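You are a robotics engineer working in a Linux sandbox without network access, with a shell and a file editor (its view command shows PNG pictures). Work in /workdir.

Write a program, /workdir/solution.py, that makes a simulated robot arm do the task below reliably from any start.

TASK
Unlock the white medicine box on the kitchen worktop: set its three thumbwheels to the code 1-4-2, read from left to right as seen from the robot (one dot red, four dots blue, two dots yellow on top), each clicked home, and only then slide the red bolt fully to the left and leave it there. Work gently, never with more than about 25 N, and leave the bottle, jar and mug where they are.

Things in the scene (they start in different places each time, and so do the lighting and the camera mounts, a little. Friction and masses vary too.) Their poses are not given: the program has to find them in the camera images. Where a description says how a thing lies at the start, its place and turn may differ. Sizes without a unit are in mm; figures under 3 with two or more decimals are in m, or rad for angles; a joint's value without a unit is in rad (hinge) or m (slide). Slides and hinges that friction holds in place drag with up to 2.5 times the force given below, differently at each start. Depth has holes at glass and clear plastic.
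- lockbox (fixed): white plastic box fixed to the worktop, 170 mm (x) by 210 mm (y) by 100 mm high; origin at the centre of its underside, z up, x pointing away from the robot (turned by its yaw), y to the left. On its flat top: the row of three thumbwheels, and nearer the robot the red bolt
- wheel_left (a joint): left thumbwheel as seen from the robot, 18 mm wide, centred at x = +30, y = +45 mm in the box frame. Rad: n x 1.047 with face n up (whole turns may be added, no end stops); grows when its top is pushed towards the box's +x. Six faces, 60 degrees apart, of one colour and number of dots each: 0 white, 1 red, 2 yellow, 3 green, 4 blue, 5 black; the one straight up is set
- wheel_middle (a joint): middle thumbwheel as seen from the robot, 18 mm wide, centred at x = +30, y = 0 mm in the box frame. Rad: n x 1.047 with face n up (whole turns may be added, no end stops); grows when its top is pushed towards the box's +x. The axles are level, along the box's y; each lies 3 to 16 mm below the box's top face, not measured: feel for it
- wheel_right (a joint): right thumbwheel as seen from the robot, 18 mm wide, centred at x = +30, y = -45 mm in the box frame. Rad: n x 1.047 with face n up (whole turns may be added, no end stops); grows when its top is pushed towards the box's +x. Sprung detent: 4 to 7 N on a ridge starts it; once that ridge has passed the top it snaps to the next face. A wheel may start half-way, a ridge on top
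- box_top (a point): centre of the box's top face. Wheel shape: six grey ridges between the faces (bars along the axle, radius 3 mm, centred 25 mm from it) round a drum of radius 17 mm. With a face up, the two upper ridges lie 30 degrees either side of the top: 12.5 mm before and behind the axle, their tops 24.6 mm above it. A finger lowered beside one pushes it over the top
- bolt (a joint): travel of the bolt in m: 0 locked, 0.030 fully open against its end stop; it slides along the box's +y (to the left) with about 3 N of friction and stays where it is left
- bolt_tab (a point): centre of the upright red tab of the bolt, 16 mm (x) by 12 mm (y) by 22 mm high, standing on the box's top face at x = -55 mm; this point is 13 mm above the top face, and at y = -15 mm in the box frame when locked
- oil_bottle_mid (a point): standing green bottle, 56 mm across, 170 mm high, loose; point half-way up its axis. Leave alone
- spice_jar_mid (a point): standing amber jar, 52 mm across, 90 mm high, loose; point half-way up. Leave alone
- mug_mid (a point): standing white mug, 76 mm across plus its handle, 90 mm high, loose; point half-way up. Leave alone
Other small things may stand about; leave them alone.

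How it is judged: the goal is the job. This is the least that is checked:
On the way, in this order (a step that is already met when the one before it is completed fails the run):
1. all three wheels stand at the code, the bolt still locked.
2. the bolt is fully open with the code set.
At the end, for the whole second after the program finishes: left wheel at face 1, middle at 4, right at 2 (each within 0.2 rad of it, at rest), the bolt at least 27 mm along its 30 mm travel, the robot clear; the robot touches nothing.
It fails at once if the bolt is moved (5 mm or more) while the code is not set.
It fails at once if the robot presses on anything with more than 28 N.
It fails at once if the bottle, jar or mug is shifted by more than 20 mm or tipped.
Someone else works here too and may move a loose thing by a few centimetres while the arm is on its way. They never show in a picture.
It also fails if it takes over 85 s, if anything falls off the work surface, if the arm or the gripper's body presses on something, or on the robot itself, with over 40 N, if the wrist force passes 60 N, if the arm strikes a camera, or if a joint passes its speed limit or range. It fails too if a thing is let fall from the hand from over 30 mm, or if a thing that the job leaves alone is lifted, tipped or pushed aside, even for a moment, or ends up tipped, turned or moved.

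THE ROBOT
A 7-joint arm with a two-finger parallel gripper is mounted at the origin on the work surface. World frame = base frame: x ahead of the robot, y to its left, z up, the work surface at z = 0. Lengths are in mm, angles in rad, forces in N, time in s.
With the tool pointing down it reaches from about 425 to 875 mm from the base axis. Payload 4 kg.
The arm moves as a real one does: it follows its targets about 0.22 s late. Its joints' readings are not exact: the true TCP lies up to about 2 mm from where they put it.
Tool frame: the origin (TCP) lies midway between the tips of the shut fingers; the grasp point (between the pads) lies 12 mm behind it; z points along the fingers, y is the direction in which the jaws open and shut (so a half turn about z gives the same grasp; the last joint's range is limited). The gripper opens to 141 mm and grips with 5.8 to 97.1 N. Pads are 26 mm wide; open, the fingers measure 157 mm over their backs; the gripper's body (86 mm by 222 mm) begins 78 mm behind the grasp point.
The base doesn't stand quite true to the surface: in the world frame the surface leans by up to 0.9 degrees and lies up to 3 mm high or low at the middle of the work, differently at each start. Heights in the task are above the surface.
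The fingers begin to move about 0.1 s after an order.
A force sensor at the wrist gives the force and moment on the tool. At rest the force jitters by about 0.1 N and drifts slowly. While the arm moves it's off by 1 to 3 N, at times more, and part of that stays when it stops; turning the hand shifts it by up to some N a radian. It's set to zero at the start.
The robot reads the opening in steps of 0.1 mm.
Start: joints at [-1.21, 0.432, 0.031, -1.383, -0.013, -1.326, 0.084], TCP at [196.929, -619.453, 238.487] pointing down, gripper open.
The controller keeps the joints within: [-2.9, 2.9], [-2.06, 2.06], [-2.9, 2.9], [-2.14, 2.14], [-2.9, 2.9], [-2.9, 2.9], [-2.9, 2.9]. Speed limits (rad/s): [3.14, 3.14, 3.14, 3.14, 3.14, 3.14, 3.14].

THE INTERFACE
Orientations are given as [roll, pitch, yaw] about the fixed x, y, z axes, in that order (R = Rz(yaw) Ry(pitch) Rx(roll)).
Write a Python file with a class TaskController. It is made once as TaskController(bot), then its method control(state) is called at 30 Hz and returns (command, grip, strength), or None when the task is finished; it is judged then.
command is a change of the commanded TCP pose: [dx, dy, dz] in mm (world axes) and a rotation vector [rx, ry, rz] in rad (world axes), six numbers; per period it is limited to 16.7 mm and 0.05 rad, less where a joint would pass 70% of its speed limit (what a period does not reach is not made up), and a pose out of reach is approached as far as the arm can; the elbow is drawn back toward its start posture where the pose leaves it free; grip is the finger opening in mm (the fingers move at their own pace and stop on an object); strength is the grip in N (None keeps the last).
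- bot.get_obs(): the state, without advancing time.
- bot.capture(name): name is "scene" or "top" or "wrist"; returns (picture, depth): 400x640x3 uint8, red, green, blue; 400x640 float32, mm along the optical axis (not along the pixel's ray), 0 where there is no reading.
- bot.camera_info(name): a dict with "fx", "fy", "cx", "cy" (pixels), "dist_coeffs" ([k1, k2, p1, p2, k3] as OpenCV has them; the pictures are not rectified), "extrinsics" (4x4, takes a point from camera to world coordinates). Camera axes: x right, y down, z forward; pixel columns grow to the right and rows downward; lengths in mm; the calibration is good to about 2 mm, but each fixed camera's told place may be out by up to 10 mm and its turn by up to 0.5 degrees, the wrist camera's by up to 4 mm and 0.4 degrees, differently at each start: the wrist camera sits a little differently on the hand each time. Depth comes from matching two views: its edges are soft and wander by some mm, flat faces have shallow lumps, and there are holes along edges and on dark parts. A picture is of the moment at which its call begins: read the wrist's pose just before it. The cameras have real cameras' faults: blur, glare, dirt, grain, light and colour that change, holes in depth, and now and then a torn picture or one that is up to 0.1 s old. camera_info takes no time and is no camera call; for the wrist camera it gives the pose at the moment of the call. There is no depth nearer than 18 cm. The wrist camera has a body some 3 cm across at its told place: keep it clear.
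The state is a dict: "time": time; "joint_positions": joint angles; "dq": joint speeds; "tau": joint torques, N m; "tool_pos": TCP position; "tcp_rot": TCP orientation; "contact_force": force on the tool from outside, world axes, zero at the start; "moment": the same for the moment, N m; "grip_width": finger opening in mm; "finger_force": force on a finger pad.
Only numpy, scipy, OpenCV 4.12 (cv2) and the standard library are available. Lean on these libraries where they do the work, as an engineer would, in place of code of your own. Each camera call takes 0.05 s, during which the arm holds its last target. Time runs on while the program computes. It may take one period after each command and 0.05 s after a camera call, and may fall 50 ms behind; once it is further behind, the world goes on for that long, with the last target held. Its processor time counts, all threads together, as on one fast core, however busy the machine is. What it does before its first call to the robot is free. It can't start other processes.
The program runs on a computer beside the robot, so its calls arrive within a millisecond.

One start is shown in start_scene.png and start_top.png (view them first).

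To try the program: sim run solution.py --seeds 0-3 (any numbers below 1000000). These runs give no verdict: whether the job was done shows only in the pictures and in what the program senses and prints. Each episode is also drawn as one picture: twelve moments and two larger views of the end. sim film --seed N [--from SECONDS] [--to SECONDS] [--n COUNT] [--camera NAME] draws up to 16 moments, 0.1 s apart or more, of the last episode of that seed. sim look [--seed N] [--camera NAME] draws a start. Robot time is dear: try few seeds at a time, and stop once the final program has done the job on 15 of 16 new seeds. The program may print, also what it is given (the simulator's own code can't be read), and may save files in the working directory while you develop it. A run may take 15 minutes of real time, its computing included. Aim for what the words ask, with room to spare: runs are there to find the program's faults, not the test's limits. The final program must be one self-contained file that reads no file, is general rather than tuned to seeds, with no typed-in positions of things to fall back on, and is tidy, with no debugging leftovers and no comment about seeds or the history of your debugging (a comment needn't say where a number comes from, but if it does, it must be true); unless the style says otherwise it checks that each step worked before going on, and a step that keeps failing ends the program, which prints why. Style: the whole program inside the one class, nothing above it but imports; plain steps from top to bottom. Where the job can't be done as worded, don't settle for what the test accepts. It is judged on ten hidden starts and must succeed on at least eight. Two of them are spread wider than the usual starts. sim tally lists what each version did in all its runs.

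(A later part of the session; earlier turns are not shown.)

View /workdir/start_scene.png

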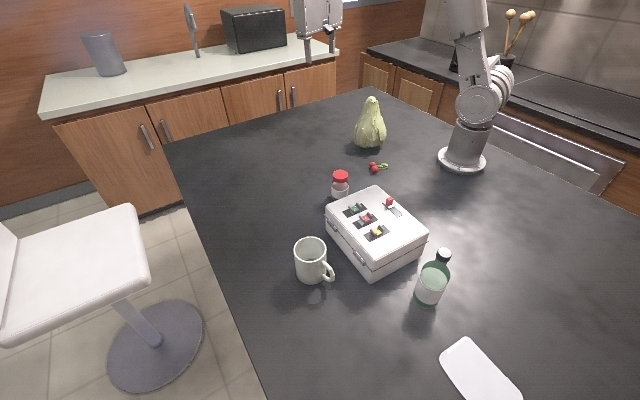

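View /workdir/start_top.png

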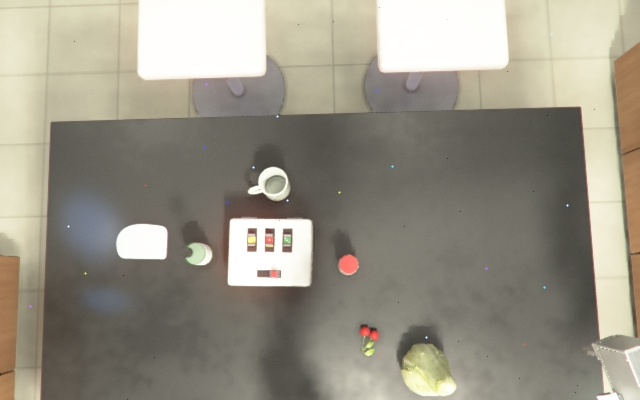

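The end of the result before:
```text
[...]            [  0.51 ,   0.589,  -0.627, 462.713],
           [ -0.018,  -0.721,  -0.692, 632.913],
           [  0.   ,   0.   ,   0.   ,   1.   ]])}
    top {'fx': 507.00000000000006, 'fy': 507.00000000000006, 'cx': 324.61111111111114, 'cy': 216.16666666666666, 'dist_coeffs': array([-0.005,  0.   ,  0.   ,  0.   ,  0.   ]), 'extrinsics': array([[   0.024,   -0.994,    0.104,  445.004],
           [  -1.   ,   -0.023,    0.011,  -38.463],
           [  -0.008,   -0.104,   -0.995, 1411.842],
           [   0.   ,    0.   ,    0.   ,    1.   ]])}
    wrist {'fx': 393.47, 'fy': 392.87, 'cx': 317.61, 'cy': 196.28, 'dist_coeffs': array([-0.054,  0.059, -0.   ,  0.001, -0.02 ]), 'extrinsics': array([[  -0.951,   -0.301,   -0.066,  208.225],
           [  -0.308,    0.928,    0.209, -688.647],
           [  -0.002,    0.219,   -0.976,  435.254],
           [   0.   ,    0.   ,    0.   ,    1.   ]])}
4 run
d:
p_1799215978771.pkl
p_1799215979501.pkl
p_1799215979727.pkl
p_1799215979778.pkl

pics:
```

```bash
cd /workdir; cat > v1.py <<'E'
import pickle,glob,cv2,numpy as np
rows=[]
for f in sorted(glob.glob('d/p_*.pkl')):
    o=pickle.load(open(f,'rb'))
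    i,p,d=o['top']
    dv=cv2.applyColorMap(np.clip((d-1200)/250*255,0,255).astype(np.uint8),cv2.COLORMAP_JET)
    rows.append(np.hstack([p[:,:,::-1],dv,o['wrist'][1][:,:,::-1]]))
cv2.imwrite('d/a.png',np.vstack(rows))
E
python3 v1.py
```

View /workdir/d/a.png

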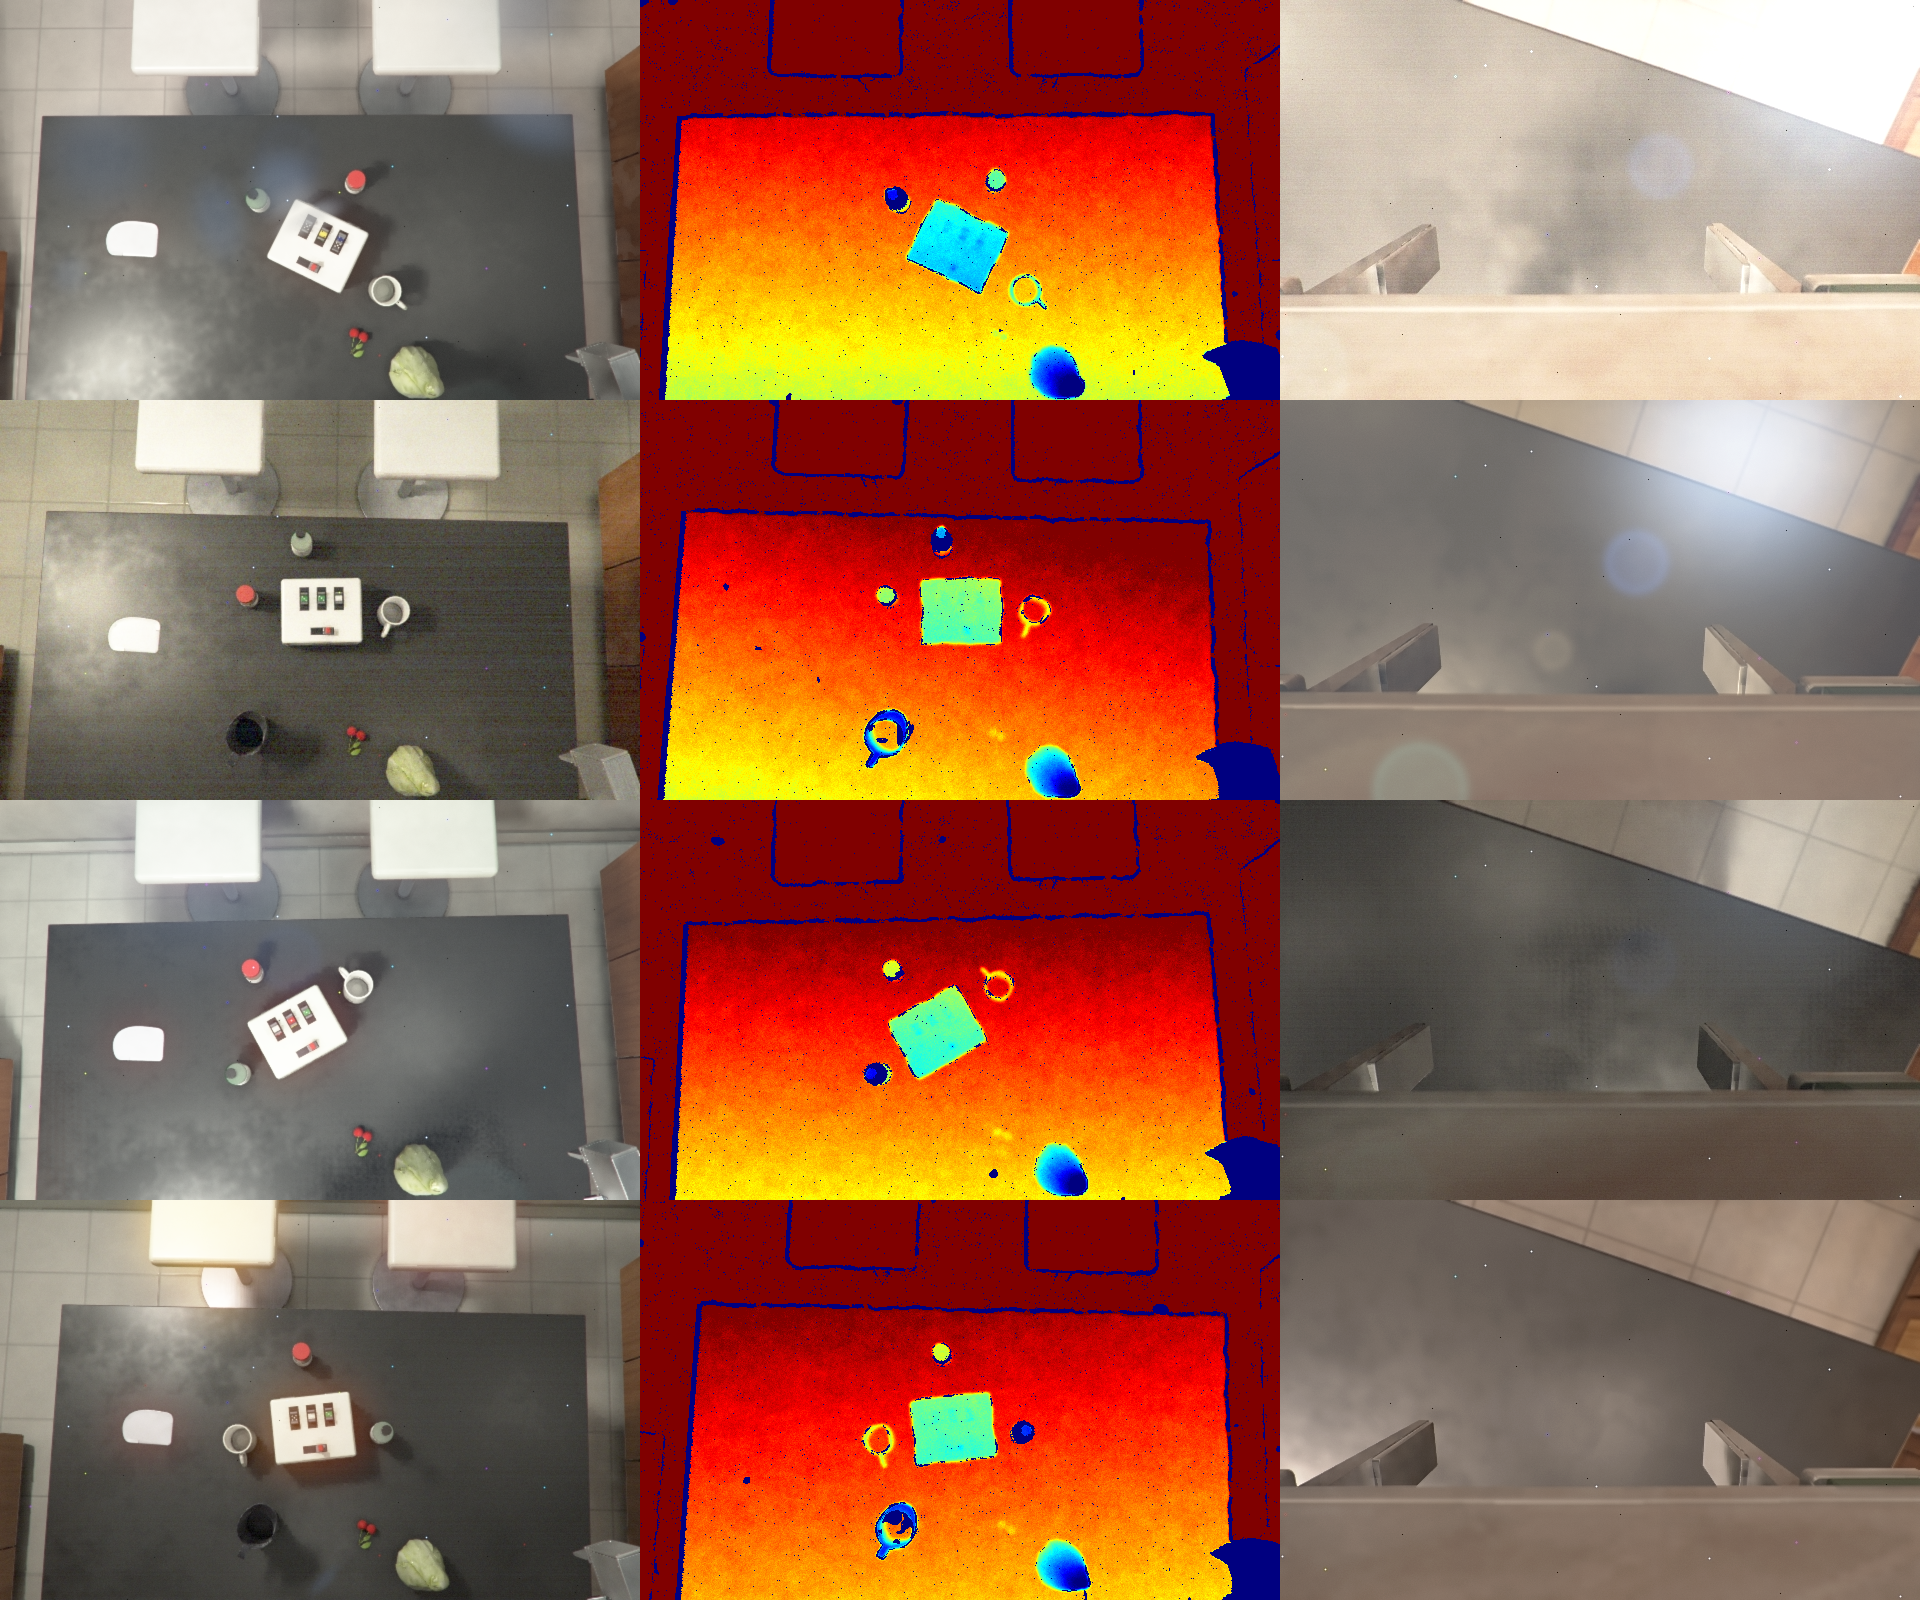

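```bash
cd /workdir; cat > probe2.py <<'E'
import numpy as np, pickle, time, cv2
from scipy.spatial.transform import Rotation as Rot
class TaskController:
    def __init__(s,bot):
        s.bot=bot; s.g=s.run(); s.log=[]; s.pics=[]; s.tag=''
    def control(s,st):
        s.st=st
        if not s.log:
            s.cmd=np.array(st['tool_pos'],float); s.R=Rot.from_euler('xyz',st['tcp_rot'])
        s.log.append((s.tag,st,s.cmd.copy()))
        try: c=next(s.g)
        except StopIteration:
            pickle.dump((s.log,s.pics,s.box),open('d/q_%d.pkl'%(time.time()*1000),'wb')); return None
        return c,0.0,40.0
    def go(s,p,R=None):
        d=p-s.cmd; s.cmd=p.copy(); r=np.zeros(3)
        if R is not None: r=(R*s.R.inv()).as_rotvec(); s.R=R
        return np.r_[d,r]
    def move(s,p,T,R=None):
        p0=s.cmd.copy(); R0=s.R; n=int(T*30); rv=np.zeros(3) if R is None else (R*R0.inv()).as_rotvec()
        for i in range(1,n+1):
            u=i/n; u=u*u*(3-2*u)
            yield s.go(p0+(p-p0)*u,Rot.from_rotvec(rv*u)*R0)
    def wait(s,T):
        for i in range(int(T*30)): yield np.zeros(6)
    def snap(s,n):
        i=s.bot.camera_info(n); st=s.bot.get_obs(); p,d=s.bot.capture(n); s.pics.append((n,i,p,d,st)); return i,p,d
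    def run(s):
        i,p,d=s.snap('top')
        v,u=np.mgrid[:400,:640]
        P=np.dstack([(u-i['cx'])/i['fx']*d,(v-i['cy'])/i['fy']*d,d])@i['extrinsics'][:3,:3].T+i['extrinsics'][:3,3]
        m=((d>0)&(abs(P[...,2]-105)<35)).astype(np.uint8)
        m=cv2.morphologyEx(cv2.morphologyEx(m,cv2.MORPH_CLOSE,np.ones((3,3))),cv2.MORPH_OPEN,np.ones((7,7)))
        n,l,stt,_=cv2.connectedComponentsWithStats(m)
        best=None
        for k in range(1,n):
            q=P[(l==k)&(d>0)]
            c,(w,h),a=cv2.minAreaRect(q[:,:2].astype(np.float32))
            if w>h: w,h,a=h,w,a+90
            e=abs(w-170)+abs(h-210)
            if best is None or e<best[0]: best=(e,c,np.radians((a+90)%180-90),np.median(q[:,2]))
        print(best); s.box=best
        _,c,yaw,z=best
        Rb=Rot.from_euler('z',yaw); B=lambda x,y,h: np.r_[c,z]+Rb.apply([x,y,h])
        R=Rot.from_euler('xyz',[np.pi,0,yaw])
        s.tag='fly'
        yield from s.move(s.cmd+[0,0,50],0.5)
        yield from s.move(B(-30,0,190),2.8,R)
        for x,h in [(-30,120),(-30,60),(-15,45)]:
            s.tag='look'
            yield from s.move(B(x,0,h),1.0); yield from s.wait(0.8); s.snap('wrist')
        s.snap('scene')
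        s.tag='pre'
        yield from s.move(B(-30,60,15),1.0); yield from s.wait(0.8)
        f0=s.st['contact_force'].copy()
        s.tag='touch'
        for k in range(150):
            if s.st['contact_force'][2]-f0[2]>4: break
            yield s.go(s.cmd+[0,0,-8/30])
        s.tag='hold'
        yield from s.wait(0.8); s.snap('wrist');s.snap('scene')
        s.tag='up'
        yield from s.move(B(-30,60,45),0.8)
        yield from s.move(B(30,0,45),0.8); yield from s.wait(0.6); s.snap('wrist')
        f0=s.st['contact_force'].copy()
        s.tag='touch2'
        for k in range(150):
            if s.st['contact_force'][2]-f0[2]>4: break
            yield s.go(s.cmd+[0,0,-10/30])
        s.tag='hold'
        yield from s.wait(0.6); s.snap('wrist')
        s.tag='up'
        yield from s.move(B(30,0,60),0.8)
        yield from s.move(B(0,-50,60),2,Rot.from_euler('xyz',[np.pi,0,yaw+np.pi/2])); yield from s.wait(0.6); s.snap('wrist');s.snap('scene')
E
sim run probe2.py --seeds 0-1; ls d pics
```

```text
seed 0: ran (25.18 s)
  peaks (forces smoothed over 0.04 s; joint_speed as a share of its limit): {'wrist_N': 13.99, 'joint_speed': 0.38}
  printed:
    (10.185791015625, (534.7461547851562, -27.681488037109375), np.float64(-0.4808371969232236), np.float64(102.2236534611028))
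seed 1: ran (25.18 s)
  peaks (forces smoothed over 0.04 s; joint_speed as a share of its limit): {'wrist_N': 18.04, 'joint_speed': 0.38}
  printed:
    (4.6129608154296875, (561.2476196289062, 49.710121154785156), np.float64(0.5098935827070195), np.float64(96.64108371928762))
seed 0 drawn, picture: /workdir/pics/film_6_0.png
seed 1 drawn, picture: /workdir/pics/film_6_1.png
2 run
d:
a.png
p_1799215978771.pkl
p_1799215979501.pkl
p_1799215979727.pkl
p_1799215979778.pkl
q_1799216104014.pkl
q_1799216105999.pkl

pics:
film_6_0.png
film_6_1.png
```

```bash
cd /workdir; cat > v2.py <<'E'
import pickle,glob,cv2,numpy as np
import matplotlib; matplotlib.use('Agg'); import matplotlib.pyplot as plt
E
python3 v2.py; cat > v2.py <<'E'
import pickle,glob,cv2,numpy as np
np.set_printoptions(precision=2,suppress=True,linewidth=200)
for j,f in enumerate(sorted(glob.glob('d/q_*.pkl'))):
    log,pics,box=pickle.load(open(f,'rb'))
    ims=[p[2][:,:,::-1] for p in pics[1:]]
    cv2.imwrite('d/a%d.png'%j,np.vstack([np.hstack(ims[k:k+3]) for k in (0,3,6)]))
    if j==0:
      for k,(t,st,c) in enumerate(log):
        if k%(2 if t in('touch','hold') else 6)==0: print(t,'%.2f'%st['time'],c,st['tool_pos']-c,st['contact_force'],st['grip_width'],st['tcp_rot'])
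E
python3 v2.py
```

View /workdir/d/a0.png

View /workdir/pics/film_6_0.png

```text
 0.00 [ 200.47 -617.07  233.16] [0. 0. 0.] [0. 0. 0.] 140.481 [-3.14  0.01 -1.26]
fly 0.25 [ 200.47 -617.07  250.76] [ -0.42   0.89 -17.02] [ 0.03  0.47 -1.34] 131.769 [-3.14  0.01 -1.26]
fly 0.45 [ 200.47 -617.07  277.96] [ -2.54  -1.38 -24.05] [0.26 0.16 0.09] 104.06 [ 3.14  0.01 -1.26]
fly 0.65 [ 201.62 -614.81  283.19] [-5.59 -5.31 -4.28] [-0.47  0.95  0.53] 75.746 [ 3.14 -0.   -1.26]
fly 0.85 [ 210.31 -597.77  283.45] [-14.04 -19.57   4.31] [ 0.09 -0.73  0.11] 47.311 [ 3.14 -0.   -1.26]
fly 1.05 [ 226.4  -566.23  283.92] [-22.59 -34.22   5.87] [-1.32 -0.22 -0.16] 18.876 [ 3.14 -0.   -1.24]
fly 1.25 [ 248.55 -522.81  284.57] [-24.49 -45.7    5.56] [-0.92 -0.12 -0.34] 0.605 [ 3.14 -0.   -1.2 ]
fly 1.45 [ 275.4  -470.15  285.36] [-30.28 -56.55   5.8 ] [-0.9  -1.71 -0.74] 0.484 [ 3.14 -0.   -1.14]
fly 1.65 [ 305.62 -410.9   286.26] [-33.55 -64.26   6.05] [-0.91  1.02  0.94] 0.484 [ 3.14 -0.   -1.08]
fly 1.85 [ 337.86 -347.7   287.21] [-35.62 -69.2    6.16] [-0.64 -0.59 -1.27] 0.484 [ 3.14 -0.   -1.  ]
fly 2.05 [ 370.77 -283.17  288.18] [-36.   -71.02   6.21] [ 0.08  0.45 -0.05] 0.484 [ 3.14 -0.01 -0.92]
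fly 2.25 [ 403.   -219.97  289.13] [-33.66 -68.02   6.23] [-0.73  1.12  1.01] 0.484 [ 3.14 -0.01 -0.83]
fly 2.45 [ 433.22 -160.72  290.02] [-32.57 -64.68   6.23] [-3.19  1.32 -1.11] 0.484 [ 3.14 -0.01 -0.75]
fly 2.65 [ 460.07 -108.07  290.81] [-30.03 -57.94   5.9 ] [-2.59 -0.26 -0.75] 0.484 [ 3.14 -0.01 -0.67]
fly 2.85 [482.22 -64.65 291.46] [-29.54 -47.11   5.81] [-3.05 -1.43  0.43] 0.484 [ 3.14 -0.01 -0.61]
fly 3.05 [498.31 -33.1  291.93] [-23.61 -35.04   6.18] [-4.05 -1.42  0.76] 0.484 [ 3.14 -0.01 -0.55]
fly 3.25 [507.   -16.06 292.19] [-15.7  -19.88   6.46] [-4.04 -0.31 -0.06] 0.484 [-3.14 -0.01 -0.51]
look 3.45 [508.15 -13.81 290.26] [-7.04 -5.11  7.96] [-4.47 -0.13  0.13] 0.484 [ 3.14 -0.01 -0.49]
look 3.65 [508.15 -13.81 277.1 ] [-5.26 -3.01 17.69] [-4.8  -0.81 -1.07] 0.484 [ 3.14 -0.01 -0.49]
look 3.85 [508.15 -13.81 257.22] [-1.63 -2.63 26.12] [-3.49 -0.91  0.03] 0.484 [-3.14 -0.01 -0.49]
look 4.05 [508.15 -13.81 237.34] [-2.76 -2.53 26.26] [-4.11 -0.65 -0.31] 0.484 [ 3.14 -0.01 -0.49]
look 4.25 [508.15 -13.81 224.18] [-3.26 -2.47 20.29] [-4.03 -1.5  -0.1 ] 0.484 [ 3.14 -0.01 -0.49]
look 4.45 [508.15 -13.81 222.22] [-3.51 -2.44  9.79] [-3.91 -0.33 -1.43] 0.484 [ 3.14 -0.01 -0.49]
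look 4.65 [508.15 -13.81 222.22] [-3.37 -2.97  6.33] [-4.17 -0.7  -0.6 ] 0.484 [ 3.14 -0.01 -0.49]
look 4.85 [508.15 -13.81 222.22] [-4.41 -2.79  4.79] [-4.25 -0.98 -0.72] 0.484 [ 3.14 -0.01 -0.49]
look 5.05 [508.15 -13.81 222.22] [-5.39 -2.64  3.95] [-4.55 -0.77 -0.84] 0.484 [ 3.14 -0.   -0.49]
look 5.30 [508.15 -13.81 220.54] [-4.08 -2.46  6.59] [-4.19 -0.86 -0.64] 0.484 [ 3.14 -0.01 -0.49]
look 5.50 [508.15 -13.81 209.26] [-2.78 -2.41 16.23] [-4.82 -1.07 -0.44] 0.484 [ 3.14 -0.01 -0.49]
look 5.70 [508.15 -13.81 192.22] [-1.45 -2.22 23.11] [-4.25 -1.11  0.11] 0.484 [-3.14 -0.01 -0.49]
look 5.90 [508.15 -13.81 175.18] [-2.79 -2.34 23.24] [-4.33 -2.07  0.32] 0.484 [ 3.14 -0.01 -0.49]
look 6.10 [508.15 -13.81 163.9 ] [-3.35 -2.33 18.11] [-3.99 -0.06 -0.46] 0.484 [ 3.14 -0.01 -0.49]
look 6.30 [508.15 -13.81 162.22] [-3.56 -2.36  9.17] [-4.83 -1.08 -0.78] 0.484 [ 3.14 -0.01 -0.49]
look 6.50 [508.15 -13.81 162.22] [-3.46 -2.37  6.13] [-4.58 -0.66 -0.48] 0.484 [ 3.14 -0.01 -0.49]
look 6.70 [508.15 -13.81 162.22] [-3.99 -2.42  5.17] [-3.92 -0.46 -0.29] 0.484 [ 3.14 -0.01 -0.49]
look 6.90 [508.15 -13.81 162.22] [-4.79 -2.47  4.51] [-4.6  -0.46 -0.04] 0.484 [ 3.14 -0.01 -0.49]
look 7.15 [508.52 -14.   161.8 ] [-5.12 -2.27  4.93] [-4.35 -0.25 -0.12] 0.484 [ 3.14 -0.01 -0.49]
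look 7.35 [511.02 -15.3  158.98] [-6.09 -1.22  7.64] [-4.04 -0.69 -0.25] 0.484 [ 3.14 -0.01 -0.49]
look 7.55 [514.8  -17.27 154.72] [-7.3  -0.47  9.37] [-3.83 -0.28 -0.57] 0.484 [ 3.14 -0.01 -0.49]
look 7.75 [518.57 -19.25 150.46] [-7.47 -0.33  9.67] [-4.65 -0.37 -0.41] 0.484 [ 3.14 -0.01 -0.49]
look 7.95 [521.07 -20.55 147.64] [-6.38 -0.95  8.52] [-4.5  -0.51 -0.4 ] 0.484 [ 3.14 -0.01 -0.49]
look 8.15 [521.45 -20.74 147.22] [-4.45 -1.93  6.25] [-4.52 -0.74 -0.55] 0.484 [ 3.14 -0.01 -0.49]
look 8.35 [521.45 -20.74 147.22] [-3.69 -2.27  5.57] [-4.6  -0.94 -0.08] 0.484 [ 3.14 -0.01 -0.49]
look 8.55 [521.45 -20.74 147.22] [-3.55 -2.36  5.37] [-4.49 -0.71 -0.33] 0.484 [ 3.14 -0.01 -0.49]
look 8.75 [521.45 -20.74 147.22] [-3.54 -2.37  5.35] [-4.44 -0.71 -0.35] 0.484 [ 3.14 -0.01 -0.49]
pre 9.05 [521.85 -19.06 146.38] [-3.93 -4.11  6.18] [-4.55 -0.89 -0.28] 0.484 [ 3.14 -0.01 -0.49]
pre 9.25 [524.57  -7.75 140.74] [ -5.78 -12.83  10.49] [-4.41 -1.02 -0.1 ] 0.484 [ 3.14 -0.01 -0.49]
pre 9.45 [528.67   9.32 132.22] [ -6.7  -21.02  14.26] [-4.34 -0.89  0.27] 0.484 [ 3.14 -0.01 -0.49]
pre 9.65 [532.78  26.4  123.7 ] [ -6.2  -22.31  15.13] [-3.42 -1.96 -0.22] 0.484 [-3.14 -0.01 -0.49]
pre 9.85 [535.49  37.71 118.06] [ -5.63 -13.74  12.29] [-4.45 -0.84 -0.03] 0.484 [-3.14 -0.01 -0.48]
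pre 10.05 [535.9   39.39 117.22] [-4.41 -3.85  7.28] [-4.49  0.55 -0.88] 0.484 [ 3.14 -0.01 -0.48]
pre 10.25 [535.9   39.39 117.22] [-4.09 -1.41  5.34] [-4.55 -0.46 -0.51] 0.484 [ 3.14 -0.01 -0.48]
pre 10.45 [535.9   39.39 117.22] [-4.34 -2.81  4.91] [-4.28 -0.57 -0.65] 0.484 [ 3.14 -0.01 -0.48]
pre 10.65 [535.9   39.39 117.22] [-4.85 -2.94  4.56] [-4.09 -0.73 -0.27] 0.484 [ 3.14 -0.01 -0.49]
touch 10.78 [535.9   39.39 116.96] [-4.58 -2.74  4.95] [-4.63 -0.88 -0.31] 0.484 [ 3.14 -0.01 -0.49]
touch 10.85 [535.9   39.39 116.42] [-4.27 -2.68  5.68] [-4.4  -0.73 -0.38] 0.484 [ 3.14 -0.01 -0.49]
touch 10.92 [535.9   39.39 115.89] [-4.03 -2.56  6.19] [-4.07 -0.67 -0.38] 0.484 [ 3.14 -0.01 -0.49]
touch 10.98 [535.9   39.39 115.36] [-3.82 -2.5   6.55] [-4.14 -0.64 -0.51] 0.484 [ 3.14 -0.01 -0.49]
touch 11.05 [535.9   39.39 114.82] [-3.74 -2.44  6.72] [-3.98 -0.54 -0.55] 0.484 [ 3.14 -0.01 -0.49]
touch 11.12 [535.9   39.39 114.29] [-3.57 -2.43  6.91] [-4.65 -0.97 -0.74] 0.484 [ 3.14 -0.01 -0.49]
touch 11.18 [535.9   39.39 113.76] [-3.35 -2.37  7.07] [-4.63 -0.6  -0.96] 0.484 [ 3.14 -0.01 -0.49]
touch 11.25 [535.9   39.39 113.22] [-3.15 -2.32  7.2 ] [-4.52 -0.65 -0.65] 0.484 [ 3.14 -0.01 -0.49]
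touch 11.32 [535.9   39.39 112.69] [-2.9  -2.29  7.4 ] [-4.8  -0.98 -0.71] 0.484 [ 3.14 -0.01 -0.49]
touch 11.38 [535.9   39.39 112.16] [-2.66 -2.22  7.54] [-4.74 -0.82 -0.68] 0.484 [ 3.14 -0.01 -0.49]
touch 11.45 [535.9   39.39 111.62] [-2.45 -2.22  7.67] [-4.51 -0.83 -1.03] 0.484 [ 3.14 -0.01 -0.49]
touch 11.52 [535.9   39.39 111.09] [-2.22 -2.16  7.84] [-4.51 -0.72 -0.9 ] 0.484 [-3.14 -0.01 -0.49]
touch 11.58 [535.9   39.39 110.56] [-1.94 -2.11  7.99] [-4.44 -0.5  -0.74] 0.484 [-3.14 -0.01 -0.49]
touch 11.65 [535.9   39.39 110.02] [-1.83 -2.06  8.03] [-4.12 -0.59  0.  ] 0.484 [-3.14 -0.01 -0.49]
touch 11.72 [535.9   39.39 109.49] [-2.24 -2.14  7.8 ] [-4.2  -0.99 -0.37] 0.484 [-3.14 -0.01 -0.49]
touch 11.78 [535.9   39.39 108.96] [-2.65 -2.19  7.58] [-3.99 -1.03 -0.46] 0.484 [ 3.14 -0.01 -0.49]
touch 11.85 [535.9   39.39 108.42] [-2.88 -2.28  7.41] [-4.33 -0.97 -0.42] 0.484 [ 3.14 -0.01 -0.49]
touch 11.92 [535.9   39.39 107.89] [-3.11 -2.34  7.27] [-3.6  -0.73 -0.36] 0.484 [ 3.14 -0.01 -0.49]
touch 11.98 [535.9   39.39 107.36] [-3.23 -2.34  7.2 ] [-3.87 -0.76 -0.54] 0.484 [ 3.14 -0.01 -0.49]
touch 12.05 [535.9   39.39 106.82] [-3.35 -2.38  7.13] [-4.21 -0.66 -0.98] 0.484 [ 3.14 -0.01 -0.49]
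touch 12.12 [535.9   39.39 106.29] [-3.42 -2.35  7.08] [-4.   -0.76 -0.46] 0.484 [ 3.14 -0.01 -0.49]
touch 12.18 [535.9   39.39 105.76] [-3.45 -2.36  7.07] [-4.07 -0.65 -0.58] 0.484 [ 3.14 -0.01 -0.49]
touch 12.25 [535.9   39.39 105.22] [-3.49 -2.31  7.04] [-4.25 -0.26 -0.52] 0.484 [ 3.14 -0.01 -0.49]
touch 12.32 [535.9   39.39 104.69] [-3.49 -2.37  7.05] [-4.28 -0.34 -0.63] 0.484 [ 3.14 -0.01 -0.49]
touch 12.38 [535.9   39.39 104.16] [-3.51 -2.33  7.03] [-4.61 -0.3  -0.4 ] 0.484 [ 3.14 -0.01 -0.49]
touch 12.45 [535.9   39.39 103.62] [-3.51 -2.36  7.05] [-4.76 -0.46 -0.24] 0.484 [ 3.14 -0.01 -0.49]
touch 12.52 [535.9   39.39 103.09] [-3.55 -2.35  7.02] [-4.16 -0.21 -0.56] 0.484 [ 3.14 -0.01 -0.49]
touch 12.58 [535.9   39.39 102.56] [-3.52 -2.39  7.04] [-4.09 -0.33 -0.51] 0.484 [ 3.14 -0.01 -0.49]
touch 12.65 [535.9   39.39 102.02] [-3.58 -2.34  7.01] [-4.14 -0.43 -0.36] 0.484 [ 3.14 -0.01 -0.49]
touch 12.72 [535.9   39.39 101.49] [-3.53 -2.42  7.04] [-4.34 -0.67 -0.63] 0.484 [ 3.14 -0.01 -0.49]
touch 12.78 [535.9   39.39 100.96] [-3.51 -2.35  7.05] [-4.33 -0.32 -0.34] 0.484 [ 3.14 -0.01 -0.49]
touch 12.85 [535.9   39.39 100.42] [-3.53 -2.37  7.01] [-4.28 -0.52 -0.35] 0.484 [ 3.14 -0.01 -0.49]
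touch 12.92 [535.9   39.39  99.89] [-3.56 -2.4   7.01] [-4.19 -0.84 -0.56] 0.484 [ 3.14 -0.01 -0.49]
touch 12.98 [535.9   39.39  99.36] [-3.54 -2.36  7.05] [-4.1  -1.   -0.24] 0.484 [ 3.14 -0.01 -0.49]
touch 13.05 [535.9   39.39  98.82] [-3.55 -2.39  7.05] [-4.03 -0.93 -0.32] 0.484 [ 3.14 -0.01 -0.49]
touch 13.12 [535.9   39.39  98.29] [-3.56 -2.37  7.  ] [-4.29 -0.47 -0.24] 0.484 [ 3.14 -0.01 -0.49]
touch 13.18 [535.9   39.39  97.76] [-3.57 -2.36  7.02] [-4.23 -0.5  -0.25] 0.484 [ 3.14 -0.01 -0.49]
touch 13.25 [535.9   39.39  97.22] [-3.51 -2.38  7.3 ] [-4.26 -0.5   2.39] 0.484 [ 3.14 -0.01 -0.49]
hold 13.32 [535.9   39.39  96.96] [-3.56 -2.38  7.51] [-4.27 -0.58  5.46] 0.484 [ 3.14 -0.01 -0.49]
hold 13.38 [535.9   39.39  96.96] [-3.54 -2.39  7.47] [-4.44 -0.19  8.79] 0.484 [ 3.14 -0.01 -0.49]
hold 13.45 [535.9   39.39  96.96] [-3.59 -2.38  7.44] [-4.66  0.04 10.52] 0.484 [ 3.14 -0.01 -0.48]
hold 13.52 [535.9   39.39  96.96] [-3.6  -2.41  7.43] [-4.95  0.12 11.39] 0.484 [ 3.14 -0.01 -0.49]
hold 13.58 [535.9   39.39  96.96] [-3.57 -2.41  7.42] [-5.07  0.11 12.02] 0.484 [ 3.14 -0.01 -0.49]
hold 13.65 [535.9   39.39  96.96] [-3.55 -2.4   7.45] [-5.13  0.12 12.32] 0.484 [ 3.14 -0.01 -0.49]
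hold 13.72 [535.9   39.39  96.96] [-3.55 -2.41  7.43] [-5.15  0.09 12.62] 0.484 [ 3.14 -0.01 -0.49]
hold 13.78 [535.9   39.39  96.96] [-3.58 -2.41  7.4 ] [-5.03  0.17 12.93] 0.484 [ 3.14 -0.01 -0.49]
hold 13.85 [535.9   39.39  96.96] [-3.58 -2.4   7.42] [-4.99  0.13 13.07] 0.484 [ 3.14 -0.01 -0.48]
hold 13.92 [535.9   39.39  96.96] [-3.56 -2.4   7.4 ] [-5.02  0.14 13.24] 0.484 [ 3.14 -0.01 -0.48]
hold 13.98 [535.9   39.39  96.96] [-3.59 -2.38  7.38] [-4.9   0.18 13.54] 0.484 [ 3.14 -0.01 -0.48]
hold 14.05 [535.9   39.39  96.96] [-3.59 -2.38  7.41] [-4.92  0.28 13.61] 0.484 [ 3.14 -0.01 -0.48]
up 14.35 [535.9   39.39 102.59] [-3.56 -2.41  1.78] [-4.45  0.22 13.55] 0.484 [ 3.14 -0.01 -0.49]
up 14.55 [535.9   39.39 118.96] [ -5.7   -2.63 -13.77] [-4.24 -0.81 -2.22] 0.484 [ 3.14 -0.   -0.49]
up 14.75 [535.9   39.39 136.89] [ -5.37  -2.44 -15.58] [-4.37 -1.01 -0.5 ] 0.484 [ 3.14 -0.   -0.49]
up 14.95 [535.9   39.39 146.97] [-3.36 -1.89 -7.24] [-4.76 -0.92 -0.46] 0.484 [-3.14 -0.01 -0.49]
up 15.15 [538.75  30.31 147.22] [-6.06  6.69  2.49] [-5.17 -0.17 -0.36] 0.484 [ 3.14 -0.01 -0.49]
up 15.35 [547.04   3.96 147.22] [-10.93  22.72   6.65] [-4.11 -0.64 -1.22] 0.484 [-3.14 -0.01 -0.48]
up 15.55 [556.11 -24.92 147.22] [-12.63  26.67   6.89] [-4.63 -1.55 -1.09] 0.484 [ 3.14 -0.01 -0.48]
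up 15.75 [561.22 -41.15 147.22] [-9.41 15.86  5.86] [-2.98 -1.19 -0.61] 0.484 [ 3.14 -0.01 -0.49]
up 15.95 [561.34 -41.56 147.22] [-5.09 -2.82  5.49] [-4.24 -1.98 -0.44] 0.484 [ 3.14 -0.01 -0.49]
up 16.15 [561.34 -41.56 147.22] [-3.92 -1.2   5.46] [-4.13 -0.67 -0.88] 0.484 [ 3.14 -0.01 -0.48]
up 16.35 [561.34 -41.56 147.22] [-3.6  -0.76  5.32] [-4.56 -0.81 -0.33] 0.484 [ 3.14 -0.01 -0.48]
touch2 16.60 [561.34 -41.56 145.56] [-3.48 -1.65  6.88] [-4.37 -0.64 -0.5 ] 0.484 [ 3.14 -0.01 -0.48]
touch2 16.80 [561.34 -41.56 143.56] [-3.14 -2.22  8.34] [-4.3  -0.43 -0.68] 0.484 [ 3.14 -0.01 -0.49]
touch2 17.00 [561.34 -41.56 141.56] [-2.17 -2.34  8.4 ] [-4.22 -1.   -0.48] 0.484 [-3.14 -0.01 -0.49]
touch2 17.20 [561.34 -41.56 139.56] [-3.12 -2.39  7.69] [-4.16 -0.86 -0.68] 0.484 [ 3.14 -0.01 -0.49]
touch2 17.40 [561.34 -41.56 137.56] [-3.41 -2.36  7.53] [-4.49 -0.92 -0.65] 0.484 [ 3.14 -0.01 -0.49]
touch2 17.60 [561.34 -41.56 135.56] [-3.53 -2.37  7.47] [-4.54 -0.74 -1.35] 0.484 [ 3.14 -0.01 -0.49]
touch2 17.80 [561.34 -41.56 133.56] [-3.54 -2.39  7.44] [-4.41 -0.51 -0.29] 0.484 [ 3.14 -0.01 -0.49]
touch2 18.00 [561.34 -41.56 131.56] [-3.54 -2.38  7.42] [-4.46 -0.33 -0.41] 0.484 [ 3.14 -0.01 -0.49]
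touch2 18.20 [561.34 -41.56 129.56] [-3.58 -2.37  7.4 ] [-4.46 -1.03 -0.87] 0.484 [ 3.14 -0.01 -0.49]
touch2 18.40 [561.34 -41.56 127.56] [-3.55 -2.37  7.45] [-4.17 -0.79 -0.37] 0.484 [ 3.14 -0.01 -0.49]
touch2 18.60 [561.34 -41.56 125.56] [-3.54 -2.39  7.47] [-4.57 -0.49 -0.31] 0.484 [ 3.14 -0.01 -0.49]
touch2 18.80 [561.34 -41.56 123.56] [-3.56 -2.39  7.43] [-4.41 -0.21 -0.43] 0.484 [ 3.14 -0.01 -0.49]
touch2 19.00 [561.34 -41.56 121.56] [-3.51 -2.39  7.44] [-4.31 -1.27 -0.63] 0.484 [ 3.14 -0.01 -0.49]
touch2 19.20 [561.34 -41.56 119.56] [-3.56 -2.39  7.43] [-4.51 -0.58 -0.23] 0.484 [ 3.14 -0.01 -0.49]
touch2 19.40 [561.34 -41.56 117.56] [-3.54 -2.39  7.44] [-4.51 -0.94 -1.11] 0.484 [ 3.14 -0.01 -0.49]
touch2 19.60 [561.34 -41.56 115.56] [-3.55 -2.41  7.44] [-3.85 -0.22 -0.51] 0.484 [ 3.14 -0.01 -0.49]
hold 19.80 [561.34 -41.56 114.22] [-2.2  -3.07  7.63] [-3.52 -1.07  4.12] 0.484 [ 3.14 -0.01 -0.49]
hold 19.87 [561.34 -41.56 114.22] [-1.81 -3.25  7.29] [-3.01 -1.61  5.02] 0.484 [ 3.14 -0.01 -0.49]
hold 19.93 [561.34 -41.56 114.22] [-1.53 -3.4   7.11] [-2.37 -1.36  5.75] 0.484 [-3.14 -0.01 -0.49]
hold 20.00 [561.34 -41.56 114.22] [-1.34 -3.47  6.98] [-2.07 -1.19  5.91] 0.484 [-3.14 -0.01 -0.49]
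hold 20.07 [561.34 -41.56 114.22] [-1.18 -3.53  6.88] [-1.91 -1.27  5.8 ] 0.484 [-3.14 -0.01 -0.49]
hold 20.13 [561.34 -41.56 114.22] [-1.14 -3.54  6.84] [-1.91 -1.15  5.85] 0.484 [-3.14 -0.01 -0.49]
hold 20.20 [561.34 -41.56 114.22] [-1.08 -3.57  6.82] [-1.85 -1.22  5.91] 0.484 [-3.14 -0.01 -0.49]
hold 20.27 [561.34 -41.56 114.22] [-1.09 -3.62  6.82] [-1.89 -1.15  5.87] 0.484 [-3.14 -0.01 -0.49]
hold 20.33 [561.34 -41.56 114.22] [-1.09 -3.61  6.77] [-1.91 -1.16  5.96] 0.484 [-3.14 -0.01 -0.49]
up 20.45 [561.34 -41.56 115.17] [-1.06 -3.58  5.84] [-1.9  -1.18  6.07] 0.484 [-3.14 -0.01 -0.49]
up 20.65 [561.34 -41.56 126.67] [-1.23 -3.57 -5.58] [-0.29 -1.19  6.1 ] 0.484 [-3.14 -0.01 -0.49]
up 20.85 [561.34 -41.56 144.17] [ -8.67  -2.33 -16.76] [-6.43 -0.89  0.33] 0.484 [ 3.13  0.01 -0.48]
up 21.05 [561.34 -41.56 158.67] [ -4.04  -1.97 -12.14] [-4.99 -0.25 -0.46] 0.484 [ 3.14 -0.01 -0.48]
up 21.25 [561.18 -41.66 162.22] [-3.11 -2.13 -0.88] [-3.41 -0.68  0.22] 0.484 [ 3.14 -0.01 -0.48]
up 21.45 [558.93 -43.04 162.22] [-1.52 -1.05  4.07] [-4.62 -0.5  -0.8 ] 0.484 [ 3.14 -0.01 -0.47]
up 21.65 [554.49 -45.76 162.22] [3.26 0.3  6.99] [-4.39  0.17 -0.39] 0.484 [-3.14 -0.01 -0.4 ]
up 21.85 [548.45 -49.45 162.22] [4.36 1.3  7.3 ] [-3.75 -1.42  0.81] 0.484 [ 3.14 -0.01 -0.27]
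up 22.05 [541.43 -53.76 162.22] [5.61 2.   7.41] [-5.98 -2.24 -0.28] 0.484 [ 3.14 -0.01 -0.09]
up 22.25 [534.   -58.3  162.22] [6.13 2.27 7.44] [-7.33 -3.52 -0.01] 0.484 [ 3.14 -0.01  0.13]
up 22.45 [526.77 -62.73 162.22] [6.07 2.16 7.5 ] [-6.82 -3.56 -0.45] 0.484 [ 3.14 -0.01  0.36]
up 22.65 [520.34 -66.67 162.22] [5.34 1.67 7.5 ] [-7.84 -5.75 -0.04] 0.484 [ 3.14 -0.01  0.59]
up 22.85 [515.3  -69.76 162.22] [4.04 0.82 7.58] [-5.68 -6.38 -1.16] 0.484 [ 3.14 -0.01  0.79]
up 23.05 [512.25 -71.62 162.22] [ 2.09 -0.43  7.61] [-7.37 -8.19  0.54] 0.484 [ 3.14 -0.01  0.95]
up 23.25 [511.62 -72.01 162.22] [-0.5  -1.71  7.6 ] [-6.15 -8.24 -0.17] 0.484 [ 3.14 -0.01  1.05]
up 23.45 [511.62 -72.01 162.22] [-2.26 -2.78  6.78] [-6.16 -8.24 -0.38] 0.484 [ 3.14 -0.01  1.08]
up 23.65 [511.62 -72.01 162.22] [-3.12 -2.74  6.59] [-5.94 -8.68 -0.62] 0.484 [ 3.14 -0.01  1.08]
Traceback (most recent call last):
  File "/workdir/v2.py", line 2, in <module>
    import matplotlib; matplotlib.use('Agg'); import matplotlib.pyplot as plt
    ^^^^^^^^^^^^^^^^^
ModuleNotFoundError: No module named 'matplotlib'
```

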